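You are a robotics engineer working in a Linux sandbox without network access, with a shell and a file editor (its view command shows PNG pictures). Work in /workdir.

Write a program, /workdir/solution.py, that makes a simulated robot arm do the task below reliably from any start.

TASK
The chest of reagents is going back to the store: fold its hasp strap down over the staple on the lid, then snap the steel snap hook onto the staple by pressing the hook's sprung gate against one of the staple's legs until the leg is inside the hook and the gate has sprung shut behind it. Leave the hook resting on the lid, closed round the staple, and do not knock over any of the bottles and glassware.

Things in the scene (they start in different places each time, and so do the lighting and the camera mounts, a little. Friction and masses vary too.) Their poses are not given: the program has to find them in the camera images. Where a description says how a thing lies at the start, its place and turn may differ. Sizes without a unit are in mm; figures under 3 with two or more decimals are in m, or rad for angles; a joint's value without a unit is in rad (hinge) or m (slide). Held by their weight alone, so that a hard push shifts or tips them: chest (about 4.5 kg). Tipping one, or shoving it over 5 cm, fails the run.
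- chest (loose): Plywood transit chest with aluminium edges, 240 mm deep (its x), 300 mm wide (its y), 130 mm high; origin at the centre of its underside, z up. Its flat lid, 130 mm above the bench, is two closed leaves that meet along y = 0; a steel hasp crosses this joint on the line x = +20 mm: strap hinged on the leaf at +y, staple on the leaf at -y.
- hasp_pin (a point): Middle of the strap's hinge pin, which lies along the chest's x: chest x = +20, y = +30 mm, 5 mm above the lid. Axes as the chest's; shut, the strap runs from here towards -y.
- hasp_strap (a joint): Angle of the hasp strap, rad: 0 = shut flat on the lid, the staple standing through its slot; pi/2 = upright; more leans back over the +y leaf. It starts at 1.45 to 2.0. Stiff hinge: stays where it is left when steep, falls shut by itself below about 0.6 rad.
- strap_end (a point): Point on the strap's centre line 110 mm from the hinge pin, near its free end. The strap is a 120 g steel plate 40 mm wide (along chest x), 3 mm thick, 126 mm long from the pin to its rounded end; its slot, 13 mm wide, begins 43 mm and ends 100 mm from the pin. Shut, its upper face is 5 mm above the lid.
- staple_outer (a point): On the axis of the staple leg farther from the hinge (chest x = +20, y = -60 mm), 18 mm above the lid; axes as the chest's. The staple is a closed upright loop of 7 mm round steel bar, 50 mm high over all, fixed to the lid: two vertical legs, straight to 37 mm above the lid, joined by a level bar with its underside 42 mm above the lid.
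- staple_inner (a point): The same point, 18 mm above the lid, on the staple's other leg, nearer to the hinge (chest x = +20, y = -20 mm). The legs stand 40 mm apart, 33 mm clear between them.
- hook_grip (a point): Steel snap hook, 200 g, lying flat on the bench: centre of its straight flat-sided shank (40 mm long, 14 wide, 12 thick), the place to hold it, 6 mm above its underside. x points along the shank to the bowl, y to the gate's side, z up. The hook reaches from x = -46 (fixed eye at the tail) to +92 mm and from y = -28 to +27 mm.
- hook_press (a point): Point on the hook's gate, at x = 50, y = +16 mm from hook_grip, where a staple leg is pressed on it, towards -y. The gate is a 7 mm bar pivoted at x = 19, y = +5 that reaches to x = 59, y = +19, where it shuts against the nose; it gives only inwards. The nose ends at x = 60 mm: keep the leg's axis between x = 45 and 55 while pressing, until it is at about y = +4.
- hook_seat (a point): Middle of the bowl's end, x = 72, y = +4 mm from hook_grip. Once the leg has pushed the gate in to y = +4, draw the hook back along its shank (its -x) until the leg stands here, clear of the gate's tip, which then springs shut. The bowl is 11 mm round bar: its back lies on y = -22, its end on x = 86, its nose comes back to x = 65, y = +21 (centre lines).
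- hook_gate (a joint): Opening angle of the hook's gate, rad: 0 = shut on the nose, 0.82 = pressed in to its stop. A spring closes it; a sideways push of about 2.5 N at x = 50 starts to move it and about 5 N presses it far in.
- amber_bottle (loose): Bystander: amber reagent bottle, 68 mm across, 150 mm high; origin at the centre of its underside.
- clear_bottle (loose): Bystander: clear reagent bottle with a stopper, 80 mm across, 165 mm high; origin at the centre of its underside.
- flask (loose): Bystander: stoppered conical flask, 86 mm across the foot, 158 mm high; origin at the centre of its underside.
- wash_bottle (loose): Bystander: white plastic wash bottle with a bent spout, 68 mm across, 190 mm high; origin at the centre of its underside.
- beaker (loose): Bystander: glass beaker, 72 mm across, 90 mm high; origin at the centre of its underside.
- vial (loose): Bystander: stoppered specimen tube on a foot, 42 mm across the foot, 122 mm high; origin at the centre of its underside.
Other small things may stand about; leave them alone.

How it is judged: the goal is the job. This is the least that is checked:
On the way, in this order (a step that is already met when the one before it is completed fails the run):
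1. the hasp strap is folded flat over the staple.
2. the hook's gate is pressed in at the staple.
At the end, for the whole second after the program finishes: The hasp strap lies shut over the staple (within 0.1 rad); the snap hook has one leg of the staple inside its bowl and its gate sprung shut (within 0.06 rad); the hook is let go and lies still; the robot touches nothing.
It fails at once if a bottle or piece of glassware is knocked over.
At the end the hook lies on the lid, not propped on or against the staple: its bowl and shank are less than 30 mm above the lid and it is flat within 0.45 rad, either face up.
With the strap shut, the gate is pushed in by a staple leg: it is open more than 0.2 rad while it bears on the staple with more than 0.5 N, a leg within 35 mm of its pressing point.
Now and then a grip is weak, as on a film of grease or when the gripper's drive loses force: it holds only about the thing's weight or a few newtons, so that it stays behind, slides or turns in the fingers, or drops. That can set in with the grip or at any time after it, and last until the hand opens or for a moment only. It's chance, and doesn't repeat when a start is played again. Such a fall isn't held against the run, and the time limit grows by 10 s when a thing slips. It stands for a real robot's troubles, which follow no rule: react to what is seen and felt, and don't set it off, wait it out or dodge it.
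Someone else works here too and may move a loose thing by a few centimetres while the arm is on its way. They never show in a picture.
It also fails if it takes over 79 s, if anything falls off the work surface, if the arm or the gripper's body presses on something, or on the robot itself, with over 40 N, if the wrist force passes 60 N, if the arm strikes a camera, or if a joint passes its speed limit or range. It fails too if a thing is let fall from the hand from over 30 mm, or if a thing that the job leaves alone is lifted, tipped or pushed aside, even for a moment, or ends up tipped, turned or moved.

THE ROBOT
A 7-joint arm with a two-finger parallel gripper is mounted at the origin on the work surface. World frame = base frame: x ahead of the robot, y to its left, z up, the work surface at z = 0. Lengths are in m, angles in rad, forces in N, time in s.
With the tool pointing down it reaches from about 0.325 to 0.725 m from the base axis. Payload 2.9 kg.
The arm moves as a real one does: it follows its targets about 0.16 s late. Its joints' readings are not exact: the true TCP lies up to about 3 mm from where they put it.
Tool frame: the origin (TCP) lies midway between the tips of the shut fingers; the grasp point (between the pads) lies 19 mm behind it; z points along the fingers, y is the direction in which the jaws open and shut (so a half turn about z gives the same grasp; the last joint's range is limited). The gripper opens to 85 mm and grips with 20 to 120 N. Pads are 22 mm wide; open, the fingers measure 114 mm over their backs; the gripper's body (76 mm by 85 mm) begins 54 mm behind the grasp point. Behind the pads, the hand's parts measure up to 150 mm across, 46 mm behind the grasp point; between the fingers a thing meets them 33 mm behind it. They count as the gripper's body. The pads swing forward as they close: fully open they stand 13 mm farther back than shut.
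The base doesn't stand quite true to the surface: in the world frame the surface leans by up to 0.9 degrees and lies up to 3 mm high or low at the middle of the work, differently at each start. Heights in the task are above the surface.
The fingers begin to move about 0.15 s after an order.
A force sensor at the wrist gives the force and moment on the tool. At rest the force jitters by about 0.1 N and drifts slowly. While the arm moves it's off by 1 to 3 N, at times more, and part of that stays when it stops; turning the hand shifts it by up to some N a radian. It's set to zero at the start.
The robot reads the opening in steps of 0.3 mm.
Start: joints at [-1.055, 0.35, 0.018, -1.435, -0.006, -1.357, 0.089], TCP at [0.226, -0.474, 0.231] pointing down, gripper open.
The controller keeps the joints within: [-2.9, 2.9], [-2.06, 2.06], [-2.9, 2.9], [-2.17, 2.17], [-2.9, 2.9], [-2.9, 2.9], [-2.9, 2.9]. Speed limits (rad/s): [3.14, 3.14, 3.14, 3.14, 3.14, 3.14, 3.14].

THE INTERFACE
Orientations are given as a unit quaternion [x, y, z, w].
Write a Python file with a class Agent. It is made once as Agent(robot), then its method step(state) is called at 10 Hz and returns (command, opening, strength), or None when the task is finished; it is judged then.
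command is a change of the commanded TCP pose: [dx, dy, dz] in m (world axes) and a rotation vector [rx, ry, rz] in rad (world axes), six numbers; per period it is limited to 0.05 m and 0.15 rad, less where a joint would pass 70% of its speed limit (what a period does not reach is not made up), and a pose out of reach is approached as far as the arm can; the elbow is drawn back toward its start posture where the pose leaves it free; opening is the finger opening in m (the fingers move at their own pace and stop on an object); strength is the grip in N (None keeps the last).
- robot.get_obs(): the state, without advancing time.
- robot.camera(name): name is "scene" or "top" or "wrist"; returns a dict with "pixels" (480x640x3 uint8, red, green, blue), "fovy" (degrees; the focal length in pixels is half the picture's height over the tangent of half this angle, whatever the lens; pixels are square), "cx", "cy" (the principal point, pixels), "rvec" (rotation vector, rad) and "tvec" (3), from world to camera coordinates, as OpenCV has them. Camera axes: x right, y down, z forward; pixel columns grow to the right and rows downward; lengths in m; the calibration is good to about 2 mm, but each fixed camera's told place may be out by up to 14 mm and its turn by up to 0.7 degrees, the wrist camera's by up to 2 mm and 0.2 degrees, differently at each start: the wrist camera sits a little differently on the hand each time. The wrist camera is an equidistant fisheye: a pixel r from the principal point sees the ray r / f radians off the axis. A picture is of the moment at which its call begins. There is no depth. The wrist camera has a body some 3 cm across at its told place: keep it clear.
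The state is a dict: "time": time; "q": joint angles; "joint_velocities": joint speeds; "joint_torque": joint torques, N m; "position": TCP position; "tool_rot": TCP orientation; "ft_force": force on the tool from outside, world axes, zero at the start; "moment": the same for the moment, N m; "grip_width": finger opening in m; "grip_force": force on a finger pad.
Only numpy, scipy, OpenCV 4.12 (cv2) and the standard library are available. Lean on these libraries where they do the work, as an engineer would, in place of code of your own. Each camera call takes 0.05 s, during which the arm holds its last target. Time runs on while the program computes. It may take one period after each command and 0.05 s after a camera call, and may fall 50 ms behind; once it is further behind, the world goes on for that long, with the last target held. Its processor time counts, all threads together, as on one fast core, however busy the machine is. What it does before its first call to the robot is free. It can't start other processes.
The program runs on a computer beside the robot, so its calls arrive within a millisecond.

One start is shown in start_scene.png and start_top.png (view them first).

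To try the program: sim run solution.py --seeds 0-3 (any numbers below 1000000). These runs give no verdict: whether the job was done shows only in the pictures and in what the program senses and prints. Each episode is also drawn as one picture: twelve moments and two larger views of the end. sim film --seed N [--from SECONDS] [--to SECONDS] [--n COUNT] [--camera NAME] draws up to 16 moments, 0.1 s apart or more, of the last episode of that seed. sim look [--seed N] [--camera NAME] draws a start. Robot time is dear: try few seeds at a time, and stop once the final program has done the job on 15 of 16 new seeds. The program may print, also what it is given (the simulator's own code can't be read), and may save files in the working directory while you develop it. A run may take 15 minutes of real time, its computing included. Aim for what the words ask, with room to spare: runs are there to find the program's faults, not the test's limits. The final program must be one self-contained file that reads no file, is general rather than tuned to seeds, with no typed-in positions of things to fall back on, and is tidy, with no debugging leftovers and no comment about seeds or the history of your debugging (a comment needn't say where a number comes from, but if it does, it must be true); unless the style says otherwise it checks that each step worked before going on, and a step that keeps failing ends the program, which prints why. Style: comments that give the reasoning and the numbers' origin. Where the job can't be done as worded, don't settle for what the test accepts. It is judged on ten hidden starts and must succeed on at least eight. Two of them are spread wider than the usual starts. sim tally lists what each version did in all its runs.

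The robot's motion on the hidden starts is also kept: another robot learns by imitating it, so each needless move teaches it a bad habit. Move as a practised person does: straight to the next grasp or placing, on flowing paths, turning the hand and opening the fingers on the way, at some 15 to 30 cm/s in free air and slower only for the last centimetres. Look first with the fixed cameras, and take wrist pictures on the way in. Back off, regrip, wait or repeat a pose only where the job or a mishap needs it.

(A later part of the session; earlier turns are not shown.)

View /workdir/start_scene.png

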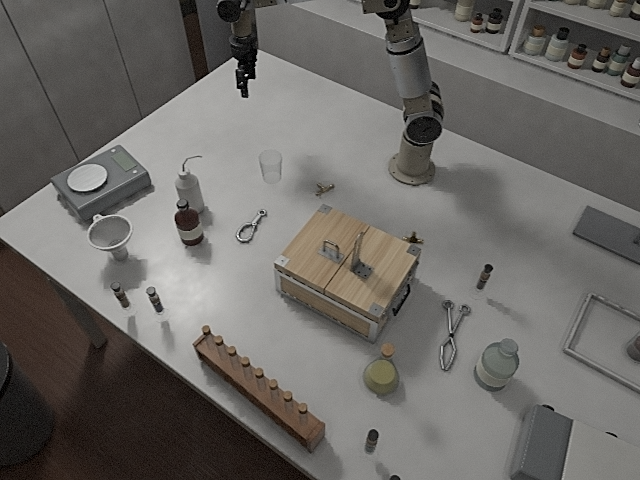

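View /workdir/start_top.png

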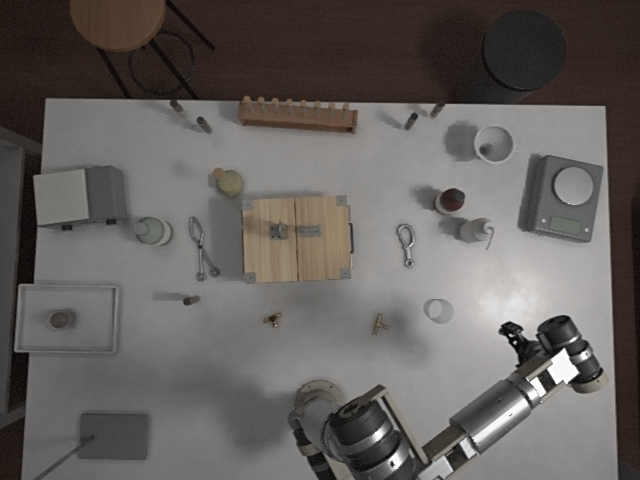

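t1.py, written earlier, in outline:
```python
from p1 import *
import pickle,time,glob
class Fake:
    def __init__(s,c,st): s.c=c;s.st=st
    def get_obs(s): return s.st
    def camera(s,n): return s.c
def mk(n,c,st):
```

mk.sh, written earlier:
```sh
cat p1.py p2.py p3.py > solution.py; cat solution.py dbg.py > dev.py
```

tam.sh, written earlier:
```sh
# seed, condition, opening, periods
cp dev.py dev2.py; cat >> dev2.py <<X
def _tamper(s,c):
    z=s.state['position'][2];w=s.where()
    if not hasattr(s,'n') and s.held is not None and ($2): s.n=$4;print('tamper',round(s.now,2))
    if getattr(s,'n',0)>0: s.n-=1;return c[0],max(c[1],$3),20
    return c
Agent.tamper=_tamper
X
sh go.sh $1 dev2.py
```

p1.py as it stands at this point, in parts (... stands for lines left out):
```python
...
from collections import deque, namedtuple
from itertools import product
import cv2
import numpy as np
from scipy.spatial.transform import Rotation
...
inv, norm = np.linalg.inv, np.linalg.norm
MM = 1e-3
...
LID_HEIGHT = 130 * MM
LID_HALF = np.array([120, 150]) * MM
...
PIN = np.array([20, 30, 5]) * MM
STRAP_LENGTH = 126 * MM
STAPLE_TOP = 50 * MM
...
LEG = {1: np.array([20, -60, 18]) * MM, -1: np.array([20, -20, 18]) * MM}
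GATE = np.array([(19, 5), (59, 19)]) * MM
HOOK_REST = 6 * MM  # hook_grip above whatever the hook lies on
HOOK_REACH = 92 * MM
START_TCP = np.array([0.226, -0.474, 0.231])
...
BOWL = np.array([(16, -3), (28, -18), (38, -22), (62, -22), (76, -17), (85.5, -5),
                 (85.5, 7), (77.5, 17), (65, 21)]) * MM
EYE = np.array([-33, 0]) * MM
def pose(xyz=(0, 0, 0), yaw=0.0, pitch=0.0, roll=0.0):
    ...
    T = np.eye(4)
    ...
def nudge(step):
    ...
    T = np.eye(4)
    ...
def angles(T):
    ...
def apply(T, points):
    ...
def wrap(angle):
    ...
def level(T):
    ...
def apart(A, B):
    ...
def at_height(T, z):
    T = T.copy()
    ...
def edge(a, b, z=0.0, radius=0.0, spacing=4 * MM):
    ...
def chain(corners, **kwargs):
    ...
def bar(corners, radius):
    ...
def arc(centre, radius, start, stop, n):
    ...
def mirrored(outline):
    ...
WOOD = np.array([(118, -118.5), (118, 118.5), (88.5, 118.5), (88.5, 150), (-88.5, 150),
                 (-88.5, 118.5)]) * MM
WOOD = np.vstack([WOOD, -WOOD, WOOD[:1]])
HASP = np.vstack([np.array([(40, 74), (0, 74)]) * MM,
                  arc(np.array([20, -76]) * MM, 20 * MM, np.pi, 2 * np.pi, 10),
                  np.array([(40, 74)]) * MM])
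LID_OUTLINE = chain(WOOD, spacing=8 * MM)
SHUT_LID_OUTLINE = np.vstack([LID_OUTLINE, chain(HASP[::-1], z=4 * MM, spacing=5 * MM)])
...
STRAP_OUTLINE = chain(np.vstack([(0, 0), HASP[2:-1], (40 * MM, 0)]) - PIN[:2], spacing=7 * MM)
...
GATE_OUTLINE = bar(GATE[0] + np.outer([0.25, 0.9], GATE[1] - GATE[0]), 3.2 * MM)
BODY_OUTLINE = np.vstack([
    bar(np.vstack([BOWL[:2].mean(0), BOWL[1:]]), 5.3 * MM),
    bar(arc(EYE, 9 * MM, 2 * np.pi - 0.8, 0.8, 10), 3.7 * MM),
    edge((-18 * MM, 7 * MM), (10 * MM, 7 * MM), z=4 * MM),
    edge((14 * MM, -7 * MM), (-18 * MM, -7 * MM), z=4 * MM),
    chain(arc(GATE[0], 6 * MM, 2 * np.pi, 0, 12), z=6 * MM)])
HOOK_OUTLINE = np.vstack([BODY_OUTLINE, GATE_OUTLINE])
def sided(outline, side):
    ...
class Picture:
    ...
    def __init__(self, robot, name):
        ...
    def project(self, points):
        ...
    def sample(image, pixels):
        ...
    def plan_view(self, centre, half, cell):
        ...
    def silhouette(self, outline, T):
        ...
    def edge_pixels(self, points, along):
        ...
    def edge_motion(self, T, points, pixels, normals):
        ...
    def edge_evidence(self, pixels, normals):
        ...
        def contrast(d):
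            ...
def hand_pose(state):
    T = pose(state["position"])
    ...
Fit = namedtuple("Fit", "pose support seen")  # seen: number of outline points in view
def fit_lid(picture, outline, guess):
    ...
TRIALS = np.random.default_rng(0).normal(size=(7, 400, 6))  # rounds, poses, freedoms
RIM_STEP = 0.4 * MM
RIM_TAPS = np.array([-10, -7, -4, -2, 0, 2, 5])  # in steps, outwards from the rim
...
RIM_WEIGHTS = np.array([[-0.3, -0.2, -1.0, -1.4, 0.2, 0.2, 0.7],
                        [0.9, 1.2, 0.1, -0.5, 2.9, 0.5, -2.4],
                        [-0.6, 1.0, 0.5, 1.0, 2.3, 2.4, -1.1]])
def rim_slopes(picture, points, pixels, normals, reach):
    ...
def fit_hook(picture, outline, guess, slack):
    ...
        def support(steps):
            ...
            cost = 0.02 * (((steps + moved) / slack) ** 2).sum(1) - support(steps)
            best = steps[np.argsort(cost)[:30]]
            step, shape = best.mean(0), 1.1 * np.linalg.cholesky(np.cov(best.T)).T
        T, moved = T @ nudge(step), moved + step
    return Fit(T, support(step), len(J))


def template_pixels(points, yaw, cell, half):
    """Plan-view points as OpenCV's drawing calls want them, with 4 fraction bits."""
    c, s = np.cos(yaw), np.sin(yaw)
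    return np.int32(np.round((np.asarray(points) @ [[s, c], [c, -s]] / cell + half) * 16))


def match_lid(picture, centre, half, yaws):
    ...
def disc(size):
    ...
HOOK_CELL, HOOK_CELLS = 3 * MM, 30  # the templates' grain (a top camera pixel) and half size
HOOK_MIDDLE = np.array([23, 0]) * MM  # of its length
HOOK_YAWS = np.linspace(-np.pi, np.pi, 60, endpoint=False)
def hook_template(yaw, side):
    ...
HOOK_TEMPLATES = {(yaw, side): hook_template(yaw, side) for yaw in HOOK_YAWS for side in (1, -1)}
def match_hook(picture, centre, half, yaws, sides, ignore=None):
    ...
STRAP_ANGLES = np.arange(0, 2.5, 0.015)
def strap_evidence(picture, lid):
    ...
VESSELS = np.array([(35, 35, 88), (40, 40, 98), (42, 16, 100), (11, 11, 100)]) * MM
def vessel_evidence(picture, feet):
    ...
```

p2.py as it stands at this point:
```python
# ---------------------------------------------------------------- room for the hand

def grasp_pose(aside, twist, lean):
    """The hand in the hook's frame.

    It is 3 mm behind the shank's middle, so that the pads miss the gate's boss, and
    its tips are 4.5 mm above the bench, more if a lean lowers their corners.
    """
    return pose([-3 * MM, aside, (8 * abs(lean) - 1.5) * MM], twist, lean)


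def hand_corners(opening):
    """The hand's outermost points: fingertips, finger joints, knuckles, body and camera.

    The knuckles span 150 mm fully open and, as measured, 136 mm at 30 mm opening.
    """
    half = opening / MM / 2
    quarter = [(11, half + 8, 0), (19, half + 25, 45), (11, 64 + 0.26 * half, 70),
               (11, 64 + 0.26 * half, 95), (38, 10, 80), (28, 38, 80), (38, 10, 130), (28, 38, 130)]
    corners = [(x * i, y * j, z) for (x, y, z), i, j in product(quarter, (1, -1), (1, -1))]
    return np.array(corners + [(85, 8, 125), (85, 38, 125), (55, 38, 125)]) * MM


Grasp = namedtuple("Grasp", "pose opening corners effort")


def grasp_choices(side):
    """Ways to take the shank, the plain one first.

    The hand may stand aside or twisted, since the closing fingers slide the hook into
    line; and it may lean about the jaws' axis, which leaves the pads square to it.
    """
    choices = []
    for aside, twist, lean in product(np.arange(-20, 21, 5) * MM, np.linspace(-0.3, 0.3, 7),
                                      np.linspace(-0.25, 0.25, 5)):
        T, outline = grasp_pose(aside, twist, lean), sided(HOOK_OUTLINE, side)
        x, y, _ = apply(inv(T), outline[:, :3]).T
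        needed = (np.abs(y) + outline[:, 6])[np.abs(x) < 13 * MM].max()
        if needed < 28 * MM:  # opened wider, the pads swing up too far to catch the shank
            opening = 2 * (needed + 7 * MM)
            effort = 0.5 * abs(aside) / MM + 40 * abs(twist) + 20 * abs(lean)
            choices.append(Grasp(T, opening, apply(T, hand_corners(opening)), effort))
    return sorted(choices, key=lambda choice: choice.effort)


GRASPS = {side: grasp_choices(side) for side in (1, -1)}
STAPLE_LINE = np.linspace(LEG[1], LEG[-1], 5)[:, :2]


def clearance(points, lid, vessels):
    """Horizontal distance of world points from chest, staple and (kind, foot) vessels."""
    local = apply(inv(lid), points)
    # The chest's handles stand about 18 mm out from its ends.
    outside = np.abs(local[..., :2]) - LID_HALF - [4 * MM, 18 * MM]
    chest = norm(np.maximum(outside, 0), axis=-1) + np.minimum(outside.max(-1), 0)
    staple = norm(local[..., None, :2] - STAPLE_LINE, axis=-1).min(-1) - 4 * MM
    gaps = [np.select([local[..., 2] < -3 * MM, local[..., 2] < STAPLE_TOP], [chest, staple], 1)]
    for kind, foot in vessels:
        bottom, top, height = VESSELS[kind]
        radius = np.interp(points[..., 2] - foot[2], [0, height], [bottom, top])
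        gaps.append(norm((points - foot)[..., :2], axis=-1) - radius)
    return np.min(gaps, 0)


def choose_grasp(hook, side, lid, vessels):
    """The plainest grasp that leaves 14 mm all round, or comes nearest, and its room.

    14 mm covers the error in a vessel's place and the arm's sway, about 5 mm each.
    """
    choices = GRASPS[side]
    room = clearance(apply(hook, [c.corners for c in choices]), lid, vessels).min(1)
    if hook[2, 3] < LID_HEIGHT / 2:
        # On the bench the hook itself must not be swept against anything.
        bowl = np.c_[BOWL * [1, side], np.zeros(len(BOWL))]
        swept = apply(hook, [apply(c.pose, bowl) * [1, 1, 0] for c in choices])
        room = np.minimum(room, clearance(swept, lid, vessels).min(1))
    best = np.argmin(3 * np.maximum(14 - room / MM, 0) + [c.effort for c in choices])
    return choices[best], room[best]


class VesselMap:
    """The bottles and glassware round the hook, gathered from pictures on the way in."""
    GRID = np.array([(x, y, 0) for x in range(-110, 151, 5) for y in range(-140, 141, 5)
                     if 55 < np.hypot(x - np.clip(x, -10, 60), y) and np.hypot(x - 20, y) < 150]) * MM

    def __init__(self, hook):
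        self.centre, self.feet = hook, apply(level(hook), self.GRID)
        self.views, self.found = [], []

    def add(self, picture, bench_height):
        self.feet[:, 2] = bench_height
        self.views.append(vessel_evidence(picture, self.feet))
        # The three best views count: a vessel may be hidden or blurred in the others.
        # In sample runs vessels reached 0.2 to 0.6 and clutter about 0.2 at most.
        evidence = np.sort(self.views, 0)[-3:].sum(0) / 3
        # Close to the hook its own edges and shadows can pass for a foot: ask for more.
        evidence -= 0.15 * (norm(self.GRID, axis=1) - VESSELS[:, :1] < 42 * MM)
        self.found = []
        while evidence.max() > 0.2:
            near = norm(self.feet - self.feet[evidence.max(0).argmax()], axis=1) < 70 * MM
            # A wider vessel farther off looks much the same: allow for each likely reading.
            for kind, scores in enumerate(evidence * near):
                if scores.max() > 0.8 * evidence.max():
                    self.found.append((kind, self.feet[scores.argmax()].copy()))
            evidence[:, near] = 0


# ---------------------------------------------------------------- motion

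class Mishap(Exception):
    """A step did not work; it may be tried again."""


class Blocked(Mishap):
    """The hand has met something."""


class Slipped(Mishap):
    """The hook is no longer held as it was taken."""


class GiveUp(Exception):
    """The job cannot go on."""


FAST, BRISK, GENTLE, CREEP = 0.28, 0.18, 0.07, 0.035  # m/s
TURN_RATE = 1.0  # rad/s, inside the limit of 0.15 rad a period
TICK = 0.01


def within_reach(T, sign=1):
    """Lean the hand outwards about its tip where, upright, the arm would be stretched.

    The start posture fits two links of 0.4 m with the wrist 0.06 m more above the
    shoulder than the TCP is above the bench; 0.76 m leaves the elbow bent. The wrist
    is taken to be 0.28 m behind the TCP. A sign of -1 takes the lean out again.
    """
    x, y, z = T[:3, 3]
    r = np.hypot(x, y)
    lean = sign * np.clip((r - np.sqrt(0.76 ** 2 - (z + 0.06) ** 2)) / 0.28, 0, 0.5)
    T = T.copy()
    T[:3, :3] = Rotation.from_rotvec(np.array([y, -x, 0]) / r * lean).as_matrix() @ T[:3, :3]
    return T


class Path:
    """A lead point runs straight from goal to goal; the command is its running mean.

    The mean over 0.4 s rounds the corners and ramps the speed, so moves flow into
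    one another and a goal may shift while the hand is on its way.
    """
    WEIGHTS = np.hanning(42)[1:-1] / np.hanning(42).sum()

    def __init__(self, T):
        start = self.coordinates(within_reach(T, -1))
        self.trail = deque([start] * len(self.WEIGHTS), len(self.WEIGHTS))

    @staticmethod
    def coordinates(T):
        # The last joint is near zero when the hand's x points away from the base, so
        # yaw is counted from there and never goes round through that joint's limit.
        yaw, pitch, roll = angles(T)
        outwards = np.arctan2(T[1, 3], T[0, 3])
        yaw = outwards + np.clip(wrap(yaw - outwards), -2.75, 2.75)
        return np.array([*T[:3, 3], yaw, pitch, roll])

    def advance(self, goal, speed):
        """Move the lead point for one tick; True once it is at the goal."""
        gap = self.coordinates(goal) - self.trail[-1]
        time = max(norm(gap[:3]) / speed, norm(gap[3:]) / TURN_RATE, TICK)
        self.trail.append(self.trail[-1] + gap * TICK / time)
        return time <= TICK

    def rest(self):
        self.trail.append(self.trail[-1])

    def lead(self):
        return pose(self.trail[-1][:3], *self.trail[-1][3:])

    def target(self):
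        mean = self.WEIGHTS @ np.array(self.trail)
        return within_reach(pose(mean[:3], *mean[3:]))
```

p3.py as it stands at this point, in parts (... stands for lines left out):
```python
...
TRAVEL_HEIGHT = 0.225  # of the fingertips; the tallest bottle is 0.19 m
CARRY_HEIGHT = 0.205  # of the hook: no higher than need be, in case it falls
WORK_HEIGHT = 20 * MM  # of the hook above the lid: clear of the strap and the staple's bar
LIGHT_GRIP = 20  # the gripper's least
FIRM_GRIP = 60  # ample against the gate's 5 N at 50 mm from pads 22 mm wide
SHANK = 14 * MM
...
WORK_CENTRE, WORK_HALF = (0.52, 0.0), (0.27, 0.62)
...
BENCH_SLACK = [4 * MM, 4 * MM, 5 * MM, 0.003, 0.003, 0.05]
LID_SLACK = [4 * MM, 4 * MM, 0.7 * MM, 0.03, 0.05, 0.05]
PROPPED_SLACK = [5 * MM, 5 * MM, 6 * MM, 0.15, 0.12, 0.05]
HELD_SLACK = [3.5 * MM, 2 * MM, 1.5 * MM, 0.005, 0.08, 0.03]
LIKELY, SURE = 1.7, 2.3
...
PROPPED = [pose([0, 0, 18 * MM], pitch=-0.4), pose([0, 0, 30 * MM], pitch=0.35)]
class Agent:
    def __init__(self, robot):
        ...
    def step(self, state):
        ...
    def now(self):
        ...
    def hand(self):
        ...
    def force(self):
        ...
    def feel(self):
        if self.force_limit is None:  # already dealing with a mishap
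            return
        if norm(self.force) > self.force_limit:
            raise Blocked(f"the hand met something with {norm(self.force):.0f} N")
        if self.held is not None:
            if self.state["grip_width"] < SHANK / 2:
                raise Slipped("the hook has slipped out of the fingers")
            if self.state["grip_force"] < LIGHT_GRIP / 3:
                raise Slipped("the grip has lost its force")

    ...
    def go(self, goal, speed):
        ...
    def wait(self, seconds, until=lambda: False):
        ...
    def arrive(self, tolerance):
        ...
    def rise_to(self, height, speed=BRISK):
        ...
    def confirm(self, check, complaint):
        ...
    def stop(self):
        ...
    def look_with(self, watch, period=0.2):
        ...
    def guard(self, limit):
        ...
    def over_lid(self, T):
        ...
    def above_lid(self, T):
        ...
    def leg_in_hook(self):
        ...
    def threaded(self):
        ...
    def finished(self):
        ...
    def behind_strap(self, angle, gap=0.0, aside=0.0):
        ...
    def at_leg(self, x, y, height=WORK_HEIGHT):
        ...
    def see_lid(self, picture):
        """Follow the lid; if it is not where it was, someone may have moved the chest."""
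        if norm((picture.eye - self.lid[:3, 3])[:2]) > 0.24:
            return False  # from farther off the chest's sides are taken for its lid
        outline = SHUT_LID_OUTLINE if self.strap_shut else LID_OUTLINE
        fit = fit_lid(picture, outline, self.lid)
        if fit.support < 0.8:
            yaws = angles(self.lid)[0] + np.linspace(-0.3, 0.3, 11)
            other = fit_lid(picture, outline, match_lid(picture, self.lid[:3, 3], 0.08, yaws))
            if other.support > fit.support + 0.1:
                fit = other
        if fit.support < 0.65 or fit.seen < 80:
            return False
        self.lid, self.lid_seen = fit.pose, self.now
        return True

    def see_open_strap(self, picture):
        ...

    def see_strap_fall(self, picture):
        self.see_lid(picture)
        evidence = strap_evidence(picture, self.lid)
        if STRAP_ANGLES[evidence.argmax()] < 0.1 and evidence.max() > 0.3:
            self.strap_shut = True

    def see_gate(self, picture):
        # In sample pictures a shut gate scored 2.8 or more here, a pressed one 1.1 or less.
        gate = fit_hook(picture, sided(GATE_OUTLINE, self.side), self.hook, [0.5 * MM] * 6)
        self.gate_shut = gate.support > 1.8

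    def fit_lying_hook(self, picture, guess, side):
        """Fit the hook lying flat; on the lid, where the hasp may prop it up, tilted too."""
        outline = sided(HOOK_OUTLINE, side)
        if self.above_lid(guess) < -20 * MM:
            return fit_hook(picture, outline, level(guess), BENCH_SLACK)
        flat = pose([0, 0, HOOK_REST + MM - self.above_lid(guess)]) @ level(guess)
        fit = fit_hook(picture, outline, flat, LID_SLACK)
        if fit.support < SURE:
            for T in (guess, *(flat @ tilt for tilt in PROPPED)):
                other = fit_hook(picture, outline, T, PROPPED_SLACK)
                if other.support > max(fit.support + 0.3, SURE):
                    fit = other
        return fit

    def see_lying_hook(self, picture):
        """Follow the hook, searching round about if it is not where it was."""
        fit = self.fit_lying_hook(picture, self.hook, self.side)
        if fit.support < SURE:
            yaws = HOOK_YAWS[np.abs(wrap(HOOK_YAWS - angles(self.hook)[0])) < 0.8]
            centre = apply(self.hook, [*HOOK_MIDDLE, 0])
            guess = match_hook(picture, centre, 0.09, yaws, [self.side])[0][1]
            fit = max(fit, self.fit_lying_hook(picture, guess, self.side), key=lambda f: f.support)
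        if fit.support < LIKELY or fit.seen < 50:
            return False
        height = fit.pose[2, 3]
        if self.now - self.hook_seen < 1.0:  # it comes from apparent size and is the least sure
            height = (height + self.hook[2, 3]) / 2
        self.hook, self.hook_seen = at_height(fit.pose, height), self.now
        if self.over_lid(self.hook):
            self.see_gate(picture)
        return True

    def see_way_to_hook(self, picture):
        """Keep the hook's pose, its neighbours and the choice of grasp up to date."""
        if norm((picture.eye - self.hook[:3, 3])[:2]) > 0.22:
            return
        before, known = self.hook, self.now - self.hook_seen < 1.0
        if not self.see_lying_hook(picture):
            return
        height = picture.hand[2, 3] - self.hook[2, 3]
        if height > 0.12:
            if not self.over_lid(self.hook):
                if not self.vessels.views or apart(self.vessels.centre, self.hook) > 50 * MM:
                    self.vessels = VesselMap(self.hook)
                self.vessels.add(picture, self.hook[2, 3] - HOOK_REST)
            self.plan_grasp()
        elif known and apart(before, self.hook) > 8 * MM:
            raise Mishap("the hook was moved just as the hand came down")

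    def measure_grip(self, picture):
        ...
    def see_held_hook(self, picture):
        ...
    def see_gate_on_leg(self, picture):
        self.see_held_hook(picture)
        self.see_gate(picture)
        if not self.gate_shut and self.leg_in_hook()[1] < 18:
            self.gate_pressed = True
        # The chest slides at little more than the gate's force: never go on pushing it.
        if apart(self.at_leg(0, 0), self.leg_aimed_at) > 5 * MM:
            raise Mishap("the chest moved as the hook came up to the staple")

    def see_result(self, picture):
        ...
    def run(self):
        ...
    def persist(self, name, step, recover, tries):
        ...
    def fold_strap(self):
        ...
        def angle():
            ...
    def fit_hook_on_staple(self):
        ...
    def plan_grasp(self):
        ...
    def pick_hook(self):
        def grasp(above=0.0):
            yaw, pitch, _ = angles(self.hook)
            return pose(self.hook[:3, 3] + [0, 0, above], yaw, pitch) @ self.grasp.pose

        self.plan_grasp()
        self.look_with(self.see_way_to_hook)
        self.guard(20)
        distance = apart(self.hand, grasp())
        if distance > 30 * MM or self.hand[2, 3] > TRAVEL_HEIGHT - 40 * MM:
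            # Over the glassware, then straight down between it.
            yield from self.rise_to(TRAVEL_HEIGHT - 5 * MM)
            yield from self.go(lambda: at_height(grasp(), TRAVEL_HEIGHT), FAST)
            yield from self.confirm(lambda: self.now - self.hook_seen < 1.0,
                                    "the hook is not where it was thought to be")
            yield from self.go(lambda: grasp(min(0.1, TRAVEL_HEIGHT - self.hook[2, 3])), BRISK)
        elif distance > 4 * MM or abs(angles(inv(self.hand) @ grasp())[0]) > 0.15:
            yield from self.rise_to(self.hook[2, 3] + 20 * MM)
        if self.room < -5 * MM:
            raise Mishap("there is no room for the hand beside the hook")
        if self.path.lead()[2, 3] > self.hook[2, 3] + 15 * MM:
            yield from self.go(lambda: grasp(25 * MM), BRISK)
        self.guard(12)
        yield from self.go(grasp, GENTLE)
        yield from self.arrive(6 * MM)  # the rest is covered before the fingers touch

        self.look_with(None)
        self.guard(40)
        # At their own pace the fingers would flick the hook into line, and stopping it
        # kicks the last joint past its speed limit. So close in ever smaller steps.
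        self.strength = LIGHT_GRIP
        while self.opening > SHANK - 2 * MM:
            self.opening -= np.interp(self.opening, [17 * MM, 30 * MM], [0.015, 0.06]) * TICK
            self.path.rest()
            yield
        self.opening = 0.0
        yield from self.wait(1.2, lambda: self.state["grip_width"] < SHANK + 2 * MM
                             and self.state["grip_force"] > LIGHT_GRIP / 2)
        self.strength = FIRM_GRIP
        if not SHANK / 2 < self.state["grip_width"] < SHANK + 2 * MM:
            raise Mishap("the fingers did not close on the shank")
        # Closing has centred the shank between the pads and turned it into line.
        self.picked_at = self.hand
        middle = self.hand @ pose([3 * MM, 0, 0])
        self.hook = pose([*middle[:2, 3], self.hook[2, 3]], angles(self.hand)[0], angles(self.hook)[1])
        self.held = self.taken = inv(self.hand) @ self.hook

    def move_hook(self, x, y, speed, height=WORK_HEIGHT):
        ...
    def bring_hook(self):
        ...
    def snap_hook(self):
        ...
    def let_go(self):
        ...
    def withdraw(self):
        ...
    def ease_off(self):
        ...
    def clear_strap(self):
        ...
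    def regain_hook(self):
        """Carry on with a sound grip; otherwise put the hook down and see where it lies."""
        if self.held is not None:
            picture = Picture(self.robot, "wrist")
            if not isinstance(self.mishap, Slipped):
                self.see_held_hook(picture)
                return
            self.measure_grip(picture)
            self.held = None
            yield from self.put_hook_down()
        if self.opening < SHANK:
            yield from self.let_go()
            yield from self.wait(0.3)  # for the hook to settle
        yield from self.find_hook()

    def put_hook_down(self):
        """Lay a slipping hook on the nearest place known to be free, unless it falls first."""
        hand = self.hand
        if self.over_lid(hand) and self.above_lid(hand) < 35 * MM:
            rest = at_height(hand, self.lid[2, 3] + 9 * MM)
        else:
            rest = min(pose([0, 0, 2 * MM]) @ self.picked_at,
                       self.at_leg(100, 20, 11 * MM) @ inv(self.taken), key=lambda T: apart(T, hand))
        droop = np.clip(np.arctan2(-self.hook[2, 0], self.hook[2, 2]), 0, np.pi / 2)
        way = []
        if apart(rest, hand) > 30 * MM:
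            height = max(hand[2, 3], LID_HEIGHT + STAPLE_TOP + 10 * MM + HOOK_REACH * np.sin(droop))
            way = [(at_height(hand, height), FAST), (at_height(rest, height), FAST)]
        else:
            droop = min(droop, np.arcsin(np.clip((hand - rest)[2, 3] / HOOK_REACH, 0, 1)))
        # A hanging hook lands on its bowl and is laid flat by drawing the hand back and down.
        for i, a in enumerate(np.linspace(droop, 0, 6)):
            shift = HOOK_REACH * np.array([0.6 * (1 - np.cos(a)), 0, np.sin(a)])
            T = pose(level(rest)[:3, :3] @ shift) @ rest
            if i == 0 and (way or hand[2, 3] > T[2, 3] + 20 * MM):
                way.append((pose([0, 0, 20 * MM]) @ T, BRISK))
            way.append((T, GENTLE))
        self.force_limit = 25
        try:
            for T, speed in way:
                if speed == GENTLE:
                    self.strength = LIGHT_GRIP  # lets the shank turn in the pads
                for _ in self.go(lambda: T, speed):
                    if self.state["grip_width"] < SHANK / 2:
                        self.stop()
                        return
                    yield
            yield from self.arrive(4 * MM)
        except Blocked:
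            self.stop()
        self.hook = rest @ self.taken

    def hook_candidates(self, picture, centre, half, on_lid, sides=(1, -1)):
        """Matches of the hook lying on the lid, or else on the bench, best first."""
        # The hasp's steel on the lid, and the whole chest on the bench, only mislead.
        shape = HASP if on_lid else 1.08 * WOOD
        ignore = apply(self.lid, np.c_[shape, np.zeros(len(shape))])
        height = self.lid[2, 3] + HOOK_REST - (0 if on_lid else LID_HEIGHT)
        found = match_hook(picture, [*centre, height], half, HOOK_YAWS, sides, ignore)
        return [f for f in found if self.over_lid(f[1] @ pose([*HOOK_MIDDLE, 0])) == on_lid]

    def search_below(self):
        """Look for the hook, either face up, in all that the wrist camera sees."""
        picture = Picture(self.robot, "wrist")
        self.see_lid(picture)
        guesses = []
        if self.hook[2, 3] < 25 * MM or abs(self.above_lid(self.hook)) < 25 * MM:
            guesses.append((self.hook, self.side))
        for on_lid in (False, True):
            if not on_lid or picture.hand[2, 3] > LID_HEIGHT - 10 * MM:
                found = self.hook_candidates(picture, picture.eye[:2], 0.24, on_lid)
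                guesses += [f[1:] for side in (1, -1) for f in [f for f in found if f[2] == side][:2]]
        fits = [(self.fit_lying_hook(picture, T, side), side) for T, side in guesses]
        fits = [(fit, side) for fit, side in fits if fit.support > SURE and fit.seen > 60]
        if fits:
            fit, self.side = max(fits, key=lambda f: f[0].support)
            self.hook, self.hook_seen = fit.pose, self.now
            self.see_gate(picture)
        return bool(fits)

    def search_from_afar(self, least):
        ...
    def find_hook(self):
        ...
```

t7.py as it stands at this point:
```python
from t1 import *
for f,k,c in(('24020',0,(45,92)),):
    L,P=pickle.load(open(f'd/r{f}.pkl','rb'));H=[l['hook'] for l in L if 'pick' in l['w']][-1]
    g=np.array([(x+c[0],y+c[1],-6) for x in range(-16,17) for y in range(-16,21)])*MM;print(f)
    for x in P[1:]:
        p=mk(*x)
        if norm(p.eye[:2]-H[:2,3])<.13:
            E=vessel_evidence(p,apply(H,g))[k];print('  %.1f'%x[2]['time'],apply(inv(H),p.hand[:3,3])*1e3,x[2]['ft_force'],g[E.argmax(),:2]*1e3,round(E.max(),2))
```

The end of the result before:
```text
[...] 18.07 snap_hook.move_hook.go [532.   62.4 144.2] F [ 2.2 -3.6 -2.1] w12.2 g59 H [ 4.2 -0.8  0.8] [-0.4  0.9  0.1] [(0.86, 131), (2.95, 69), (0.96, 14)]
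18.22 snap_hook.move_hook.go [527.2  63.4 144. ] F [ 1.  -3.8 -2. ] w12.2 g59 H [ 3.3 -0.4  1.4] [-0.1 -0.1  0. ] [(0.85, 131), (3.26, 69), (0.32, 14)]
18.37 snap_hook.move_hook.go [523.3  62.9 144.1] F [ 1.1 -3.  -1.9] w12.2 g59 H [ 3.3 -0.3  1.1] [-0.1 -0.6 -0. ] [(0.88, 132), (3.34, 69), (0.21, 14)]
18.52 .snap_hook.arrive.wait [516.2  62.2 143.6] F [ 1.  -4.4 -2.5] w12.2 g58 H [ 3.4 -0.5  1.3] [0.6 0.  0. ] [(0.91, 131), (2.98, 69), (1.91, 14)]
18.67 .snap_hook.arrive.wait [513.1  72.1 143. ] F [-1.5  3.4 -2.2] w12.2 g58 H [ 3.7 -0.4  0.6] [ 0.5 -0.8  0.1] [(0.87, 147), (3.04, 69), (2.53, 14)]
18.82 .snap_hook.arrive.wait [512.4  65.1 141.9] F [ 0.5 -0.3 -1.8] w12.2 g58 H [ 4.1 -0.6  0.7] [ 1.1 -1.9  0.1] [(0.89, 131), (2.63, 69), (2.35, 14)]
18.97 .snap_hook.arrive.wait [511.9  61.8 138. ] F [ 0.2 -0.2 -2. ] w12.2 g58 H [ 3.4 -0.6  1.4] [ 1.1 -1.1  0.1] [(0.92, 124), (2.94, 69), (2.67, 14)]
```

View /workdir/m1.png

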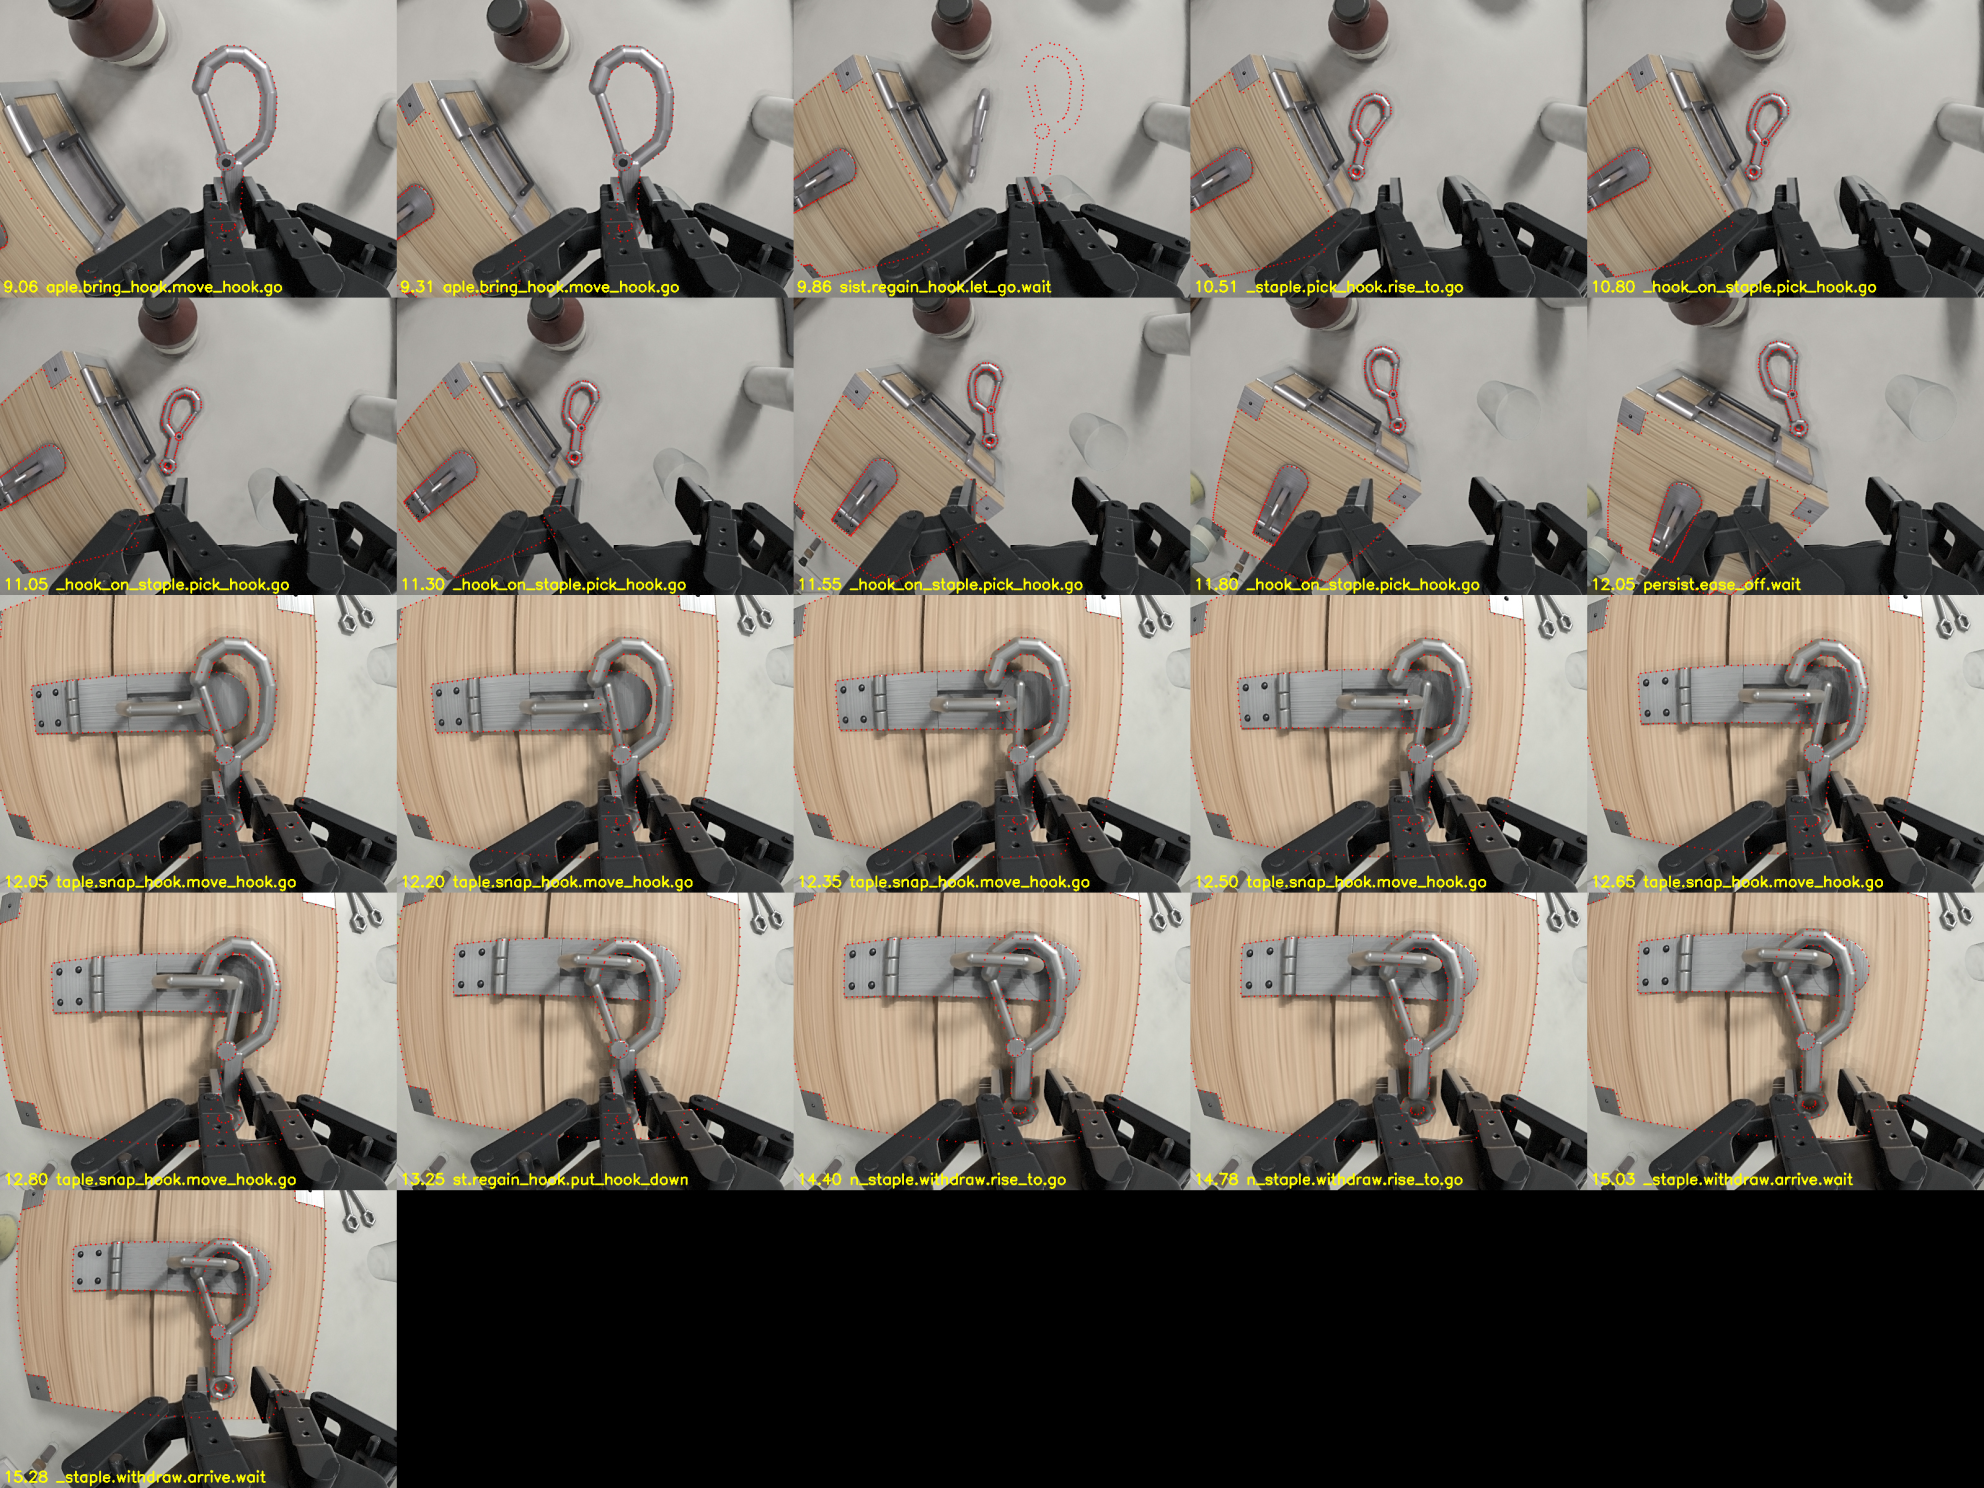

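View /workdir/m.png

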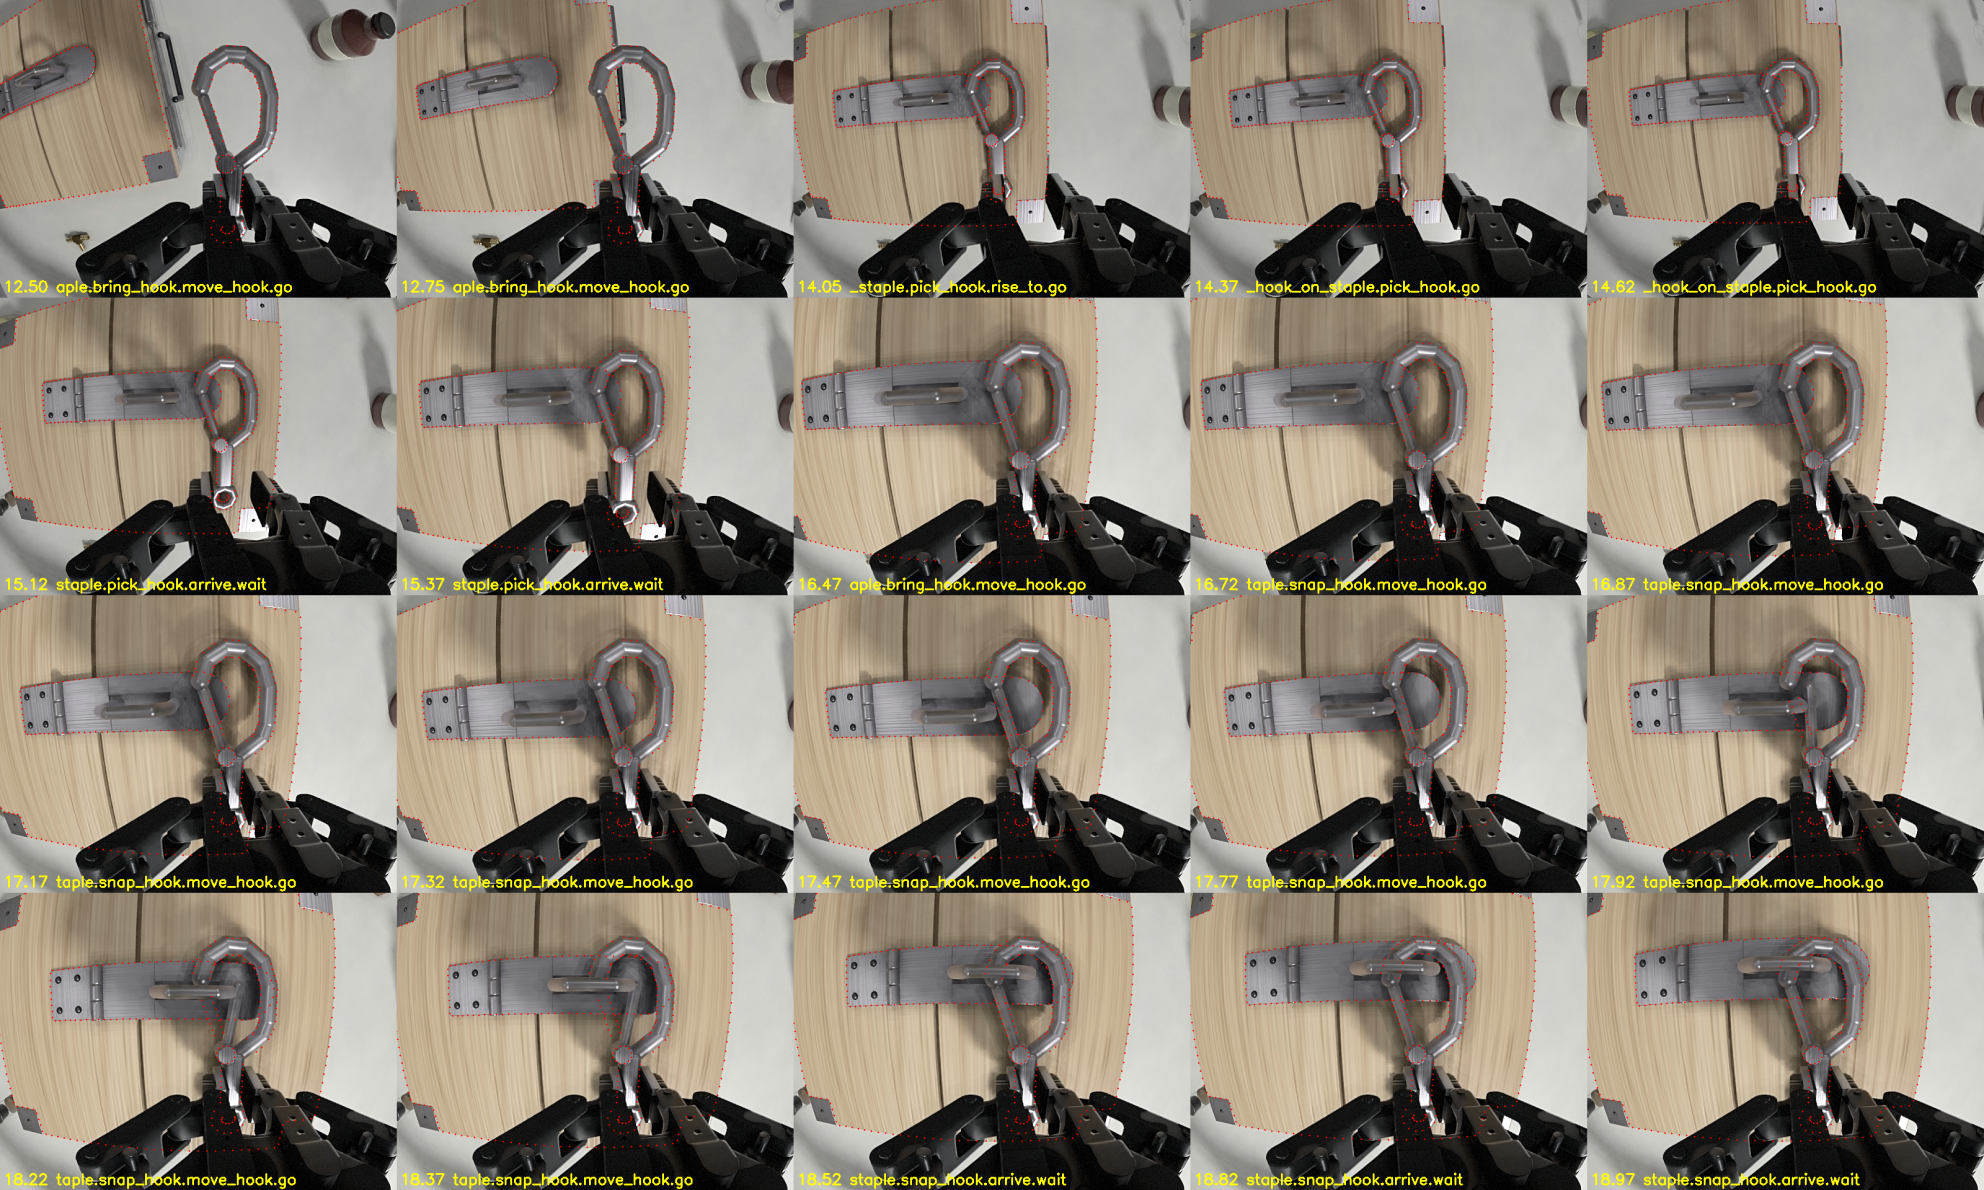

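```bash
cd /workdir; python3 - <<'E'
def rep(s,a,b):
    assert s.count(a)==1,(a,s.count(a));return s.replace(a,b)
s=open('p1.py').read()
s=rep(s,"def template_pixels",'''def gate_is_shut(picture, hook, side):
    """Does the gate's bar show better where it shuts than anywhere it can be pressed to?"""
    outline = sided(GATE_OUTLINE - [*GATE[0], 0, 0, 0, 0, 0], side)

    def support(angle, play):
        guess = hook @ pose([*GATE[0] * [1, side], 0], -side * angle)
        return fit_hook(picture, outline, guess, [0.5 * MM] * 5 + [play]).support
    return support(0, 0.01) > max(1.2, support(0.25, 0.06), support(0.5, 0.06))


def template_pixels''')
open('p1.py','w').write(s)
s=open('p2.py').read()
s=rep(s,"class VesselMap",'''def choose_drag(hook, lid, vessels):
    """Start and end pose for shut fingertips that pull the hook clear by its bowl, and the room.

    The tips (22 by 16 mm) fit into the bowl (32 mm across at x = 62 mm) any way round,
    so the hand can turn its narrow side to whatever is in the way and lean away from it.
    """
    tips = apply(hook, [62 * MM, 0, -1.5 * MM])
    yaws = np.arctan2(tips[1], tips[0]) + np.linspace(-2.4, 2.4, 25)
    starts = [pose(tips, yaw, lean) for yaw, lean in product(yaws, (0, -0.3, 0.3))]
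    pulls = np.c_[arc(0, 70 * MM, 0, 2 * np.pi, 16)[1:], np.zeros(16)]
    corners = np.array([apply(T, hand_corners(0)) for T in starts])[:, None]
    bowl = apply(hook, np.c_[arc([60 * MM, 0], 30 * MM, 0, 2 * np.pi, 8), np.zeros(9)])

    def room(share):
        """Room for the hand, and for the bowl, this far along each pull from each start."""
        return [clearance(points + share * pulls[:, None], lid, vessels).min(-1)
                for points in (corners, bowl)]
    least = np.minimum(room(0)[0], np.minimum(*room(0.5)))
    turns = np.array([[abs(angles(inv(hook) @ T)[0]) + 2 * abs(angles(T)[1])] for T in starts])
    merit = 5 * np.minimum(least, 14 * MM) + np.minimum(*room(1)) + room(1)[1] - 15 * MM * turns
    i, j = np.unravel_index(merit.argmax(), merit.shape)
    return starts[i], pose(pulls[j]) @ starts[i], least[i, j]


class VesselMap''')
open('p2.py','w').write(s)
s=open('p3.py').read()
a=s.index("    def see_gate(self");b=s.index("    def fit_lying_hook")
s=s[:a]+s[b:]
s=s.replace("self.see_gate(picture)","self.gate_shut = gate_is_shut(picture, self.hook, self.side)")
s=rep(s,"if not self.gate_shut and self.leg_in_hook()[1] < 18:","if self.leg_in_hook()[1] < 15:  # it meets the shut gate at y = 23")
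s=rep(s,'''        if self.room < -5 * MM:
            raise Mishap("there is no room for the hand beside the hook")
''','''        if self.room < 2 * MM:
            yield from self.drag_hook_clear()
            raise Mishap("the hook lay too close to something and had to be pulled clear")
''')
s=rep(s,"    def hook_candidates",'''    def drag_hook_clear(self):
        start, end, room = choose_drag(self.hook, self.lid, self.vessels.found)
        if room < 0:
            raise GiveUp("there is no room for the hand where the hook lies")
        self.opening, self.strength = 0.0, LIGHT_GRIP
        self.look_with(None)
        yield from self.rise_to(TRAVEL_HEIGHT)
        yield from self.go(lambda: at_height(start, TRAVEL_HEIGHT), BRISK)
        yield from self.go(lambda: pose([0, 0, 30 * MM]) @ start, BRISK)
        self.guard(15)
        yield from self.go(lambda: start, CREEP)
        yield from self.arrive(4 * MM)
        yield from self.go(lambda: end, GENTLE)
        yield from self.arrive(15 * MM)
        yield from self.rise_to(TRAVEL_HEIGHT)
        self.hook = end @ inv(start) @ self.hook
        yield from self.go(lambda: at_height(level(self.hook), TRAVEL_HEIGHT), BRISK)
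        yield from self.arrive(10 * MM)

    def hook_candidates''')
s=rep(s,'''                if speed == GENTLE:
                    self.strength = LIGHT_GRIP  # lets the shank turn in the pads
''','')
s=rep(s,"at_height(hand, self.lid[2, 3] + 9 * MM)","pose([0, 0, 12 * MM - self.above_lid(self.hook)]) @ hand")
s=rep(s,'''            picture = Picture(self.robot, "wrist")
            if not isinstance(self.mishap, Slipped):
                self.see_held_hook(picture)
                return
            self.measure_grip(picture)
            self.held = None
''','''            try:
                self.see_held_hook(Picture(self.robot, "wrist"))
                self.feel_grip()
                return
            except Slipped:
                self.held = None
''')
s=rep(s,'''            if self.state["grip_width"] < SHANK / 2:
                raise Slipped("the hook has slipped out of the fingers")
            if self.state["grip_force"] < LIGHT_GRIP / 3:
                raise Slipped("the grip has lost its force")
''','''            self.feel_grip()

    def feel_grip(self):
        if self.state["grip_width"] < SHANK / 2:
            raise Slipped("the hook has slipped out of the fingers")
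        if self.state["grip_force"] < LIGHT_GRIP / 3:
            raise Slipped("the grip has lost its force")
''')
s=rep(s,'''> 0.24:
            return False  # from farther off the chest's sides are taken for its lid''','''> 0.24 or picture.eye[2] < 0.24:
            return False  # from farther off or lower down its sides are taken for its lid''')
s=rep(s,'''up to date."""
''','''up to date."""
        self.see_lid(picture)
''')
open('p3.py','w').write(s)
E
sed -i "s/'leg',s.leg/'side',s.side,'leg',s.leg/" dbg.py; sh mk.sh
python3 - <<'E'
from t1 import *
for f in '9596 6572 2638 17456 6883 24020 26773 24850 1638 13062 21633'.split():
    L,P=pickle.load(open(f'd/r{f}.pkl','rb'));o=[]
    for x in P[1:]:
        l=min(L,key=lambda l:abs(l['st']['time']-x[2]['time']))
        if 'snap' in l['w'] or 'withdraw' in l['w']:
            g=apply(inv(l['hook'])@l['lid'],LEG[l['side']])*1e3
            if abs(g[1])<30:o.append('%.0f,%.0f%s'%(g[0],g[1],'S' if gate_is_shut(mk(*x),l['hook'],l['side']) else '_'))
    print(f,l['side'],*o)
E
sh tam.sh 6 "z>.15" .0143 2; sh tam.sh 9 "z>.14" .025 2; sh tam.sh 27 "z>.16" .025 2
```

```text
9596 1 48,22_ 46,20S 50,22_ 51,14_ 53,8_ 58,4_ 61,3_ 68,1_ 67,-11S 70,-4S 72,0S 72,1_ 72,5_ 71,5S 71,5S
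6572 1 49,30S 50,23S 49,23S 49,19_ 51,11_ 51,9_ 55,6_ 61,6_ 68,-4S 68,-4_ 69,-4S 69,-4_
2638 1 50,23S 49,23S 49,19_ 49,13_ 51,8_ 54,3_ 61,4_ 68,-1_ 73,-8S 74,-1S 73,2S 74,2S 74,3_ 74,4S
17456 1 50,20_ 50,21_ 50,21_ 49,14_ 51,10_ 56,4_ 62,1_ 68,-2S 71,-12_ 73,-6S 72,3_ 71,3_ 71,4S
6883 1 50,24S 49,23_ 49,17_ 51,12_ 53,7_ 54,4_ 59,3_ 66,1_ 69,-5S 72,-4_ 73,1S 74,3_ 73,3_ 73,4S
24020 1 48,26S 46,20S 52,23S 51,18_ 50,11_ 52,8_ 57,5_ 62,3_ 67,-2_ 65,-9_ 70,-3S 74,7S 73,5S 73,5S 73,5_
26773 1 51,25_ 50,21S 49,21S 49,13_ 50,9_ 55,6_ 60,2_ 67,-1_ 70,-9S 72,-4_ 73,2S 73,2_ 73,1_ 73,3S
24850 1 49,30S 48,21_ 49,22S 50,18_ 51,11_ 53,8_ 57,3_ 63,2_ 68,-1S 70,-9S 72,-5_ 73,3S 73,3_ 73,5S
1638 1 47,21S 48,18_ 53,16_ 54,10_ 56,6_ 59,4_ 62,1_ 69,-1S 65,-6S 67,-3S 73,4_ 75,4S 74,3_ 74,3_ 74,3S
13062 -1 51,-26S 49,-23_ 49,-17_ 50,-10_ 53,-5_ 53,-4_ 57,-4_ 63,-4_ 68,0S 72,0S 73,-4S 73,-4S 73,-5S 74,-5S 74,-4S 74,-4S
21633 1 51,28S 50,23S 49,21_ 50,16_ 51,9_ 51,5_ 55,3_ 61,2_ 67,2_ 71,-8S 73,-2_ 74,2S 74,3S 73,3S
seed 6: ran (21.82 s, 0.17 s of it while the program computed)
  peaks : {'wrist_N': 6.73, 'joint_speed': 0.33}
    tamper 9.25
    9.5 s, fitting the hook: the grip has lost its force.
    Done: the strap is shut and the hook lies closed round the staple.
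    log 12923 cpu max 0.32 grasp [-5.0, -0.3, 0.25, 14.35] side -1 leg [74.  6.] z 8
1 run
seed 6 drawn, picture: /workdir/pics/film_45_6.png
12923 kind 0 at [124.1  92.5] moved [1. 0.] {'fold_': 4, 'pick_': 3, 'bring': 6, 'ease_': 2, 'regai': 3, 'snap_': 5, 'let_g': 2, 'withd': 1, '': 1}
seed 9: ran (28.62 s, 0.32 s of it while the program computed)
  peaks : {'wrist_N': 5.09, 'joint_speed': 0.5}; upsets: ['chest was moved 22 mm at 23.2 s']
    tamper 9.15
    9.4 s, fitting the hook: the grip has lost its force.
    14.4 s, fitting the hook: the hook has slipped out of the fingers.
    17.7 s, fitting the hook: the hook has slipped out of the fingers.
    23.2 s, fitting the hook: the chest moved as the hook came up to the staple.
    Done: the strap is shut and the hook lies closed round the staple.
    log 24660 cpu max 0.34 grasp [0.0, 0.0, 0.0, 20.75] side 1 leg [73.  5.] z 7
1 run
seed 9 drawn, picture: /workdir/pics/film_46_9.png
24660 kind 0 at [ 126.5 -104. ] moved [-1.  1.] kind 2 at [140.2  -8.8] moved [17. -2.] {'fold_': 3, 'pick_': 2, 'bring': 5, 'ease_': 4, 'regai': 1, 'snap_': 5, 'let_g': 1, 'withd': 2, '': 1}
seed 27: ran (14.12 s, 0.42 s of it while the program computed)
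  peaks : {'wrist_N': 6.7, 'joint_speed': 0.26}; upsets: ['chest was moved 32 mm at 1.7 s']
    tamper 10.05
    10.3 s, fitting the hook: the grip has lost its force.
    Giving up: there is no room for the hand where the hook lies.
    log 872 cpu max 0.33 grasp [20.0, 0.0, -0.12, -20.43] side 1 leg [ 156. -288.] z -121
1 run
seed 27 drawn, picture: /workdir/pics/film_47_27.png
872 kind 3 at [ -31.5 -132.7] moved [2. 2.] {'fold_': 3, 'pick_': 2, 'bring': 4, 'ease_': 6, 'regai': 1, '': 1}
```

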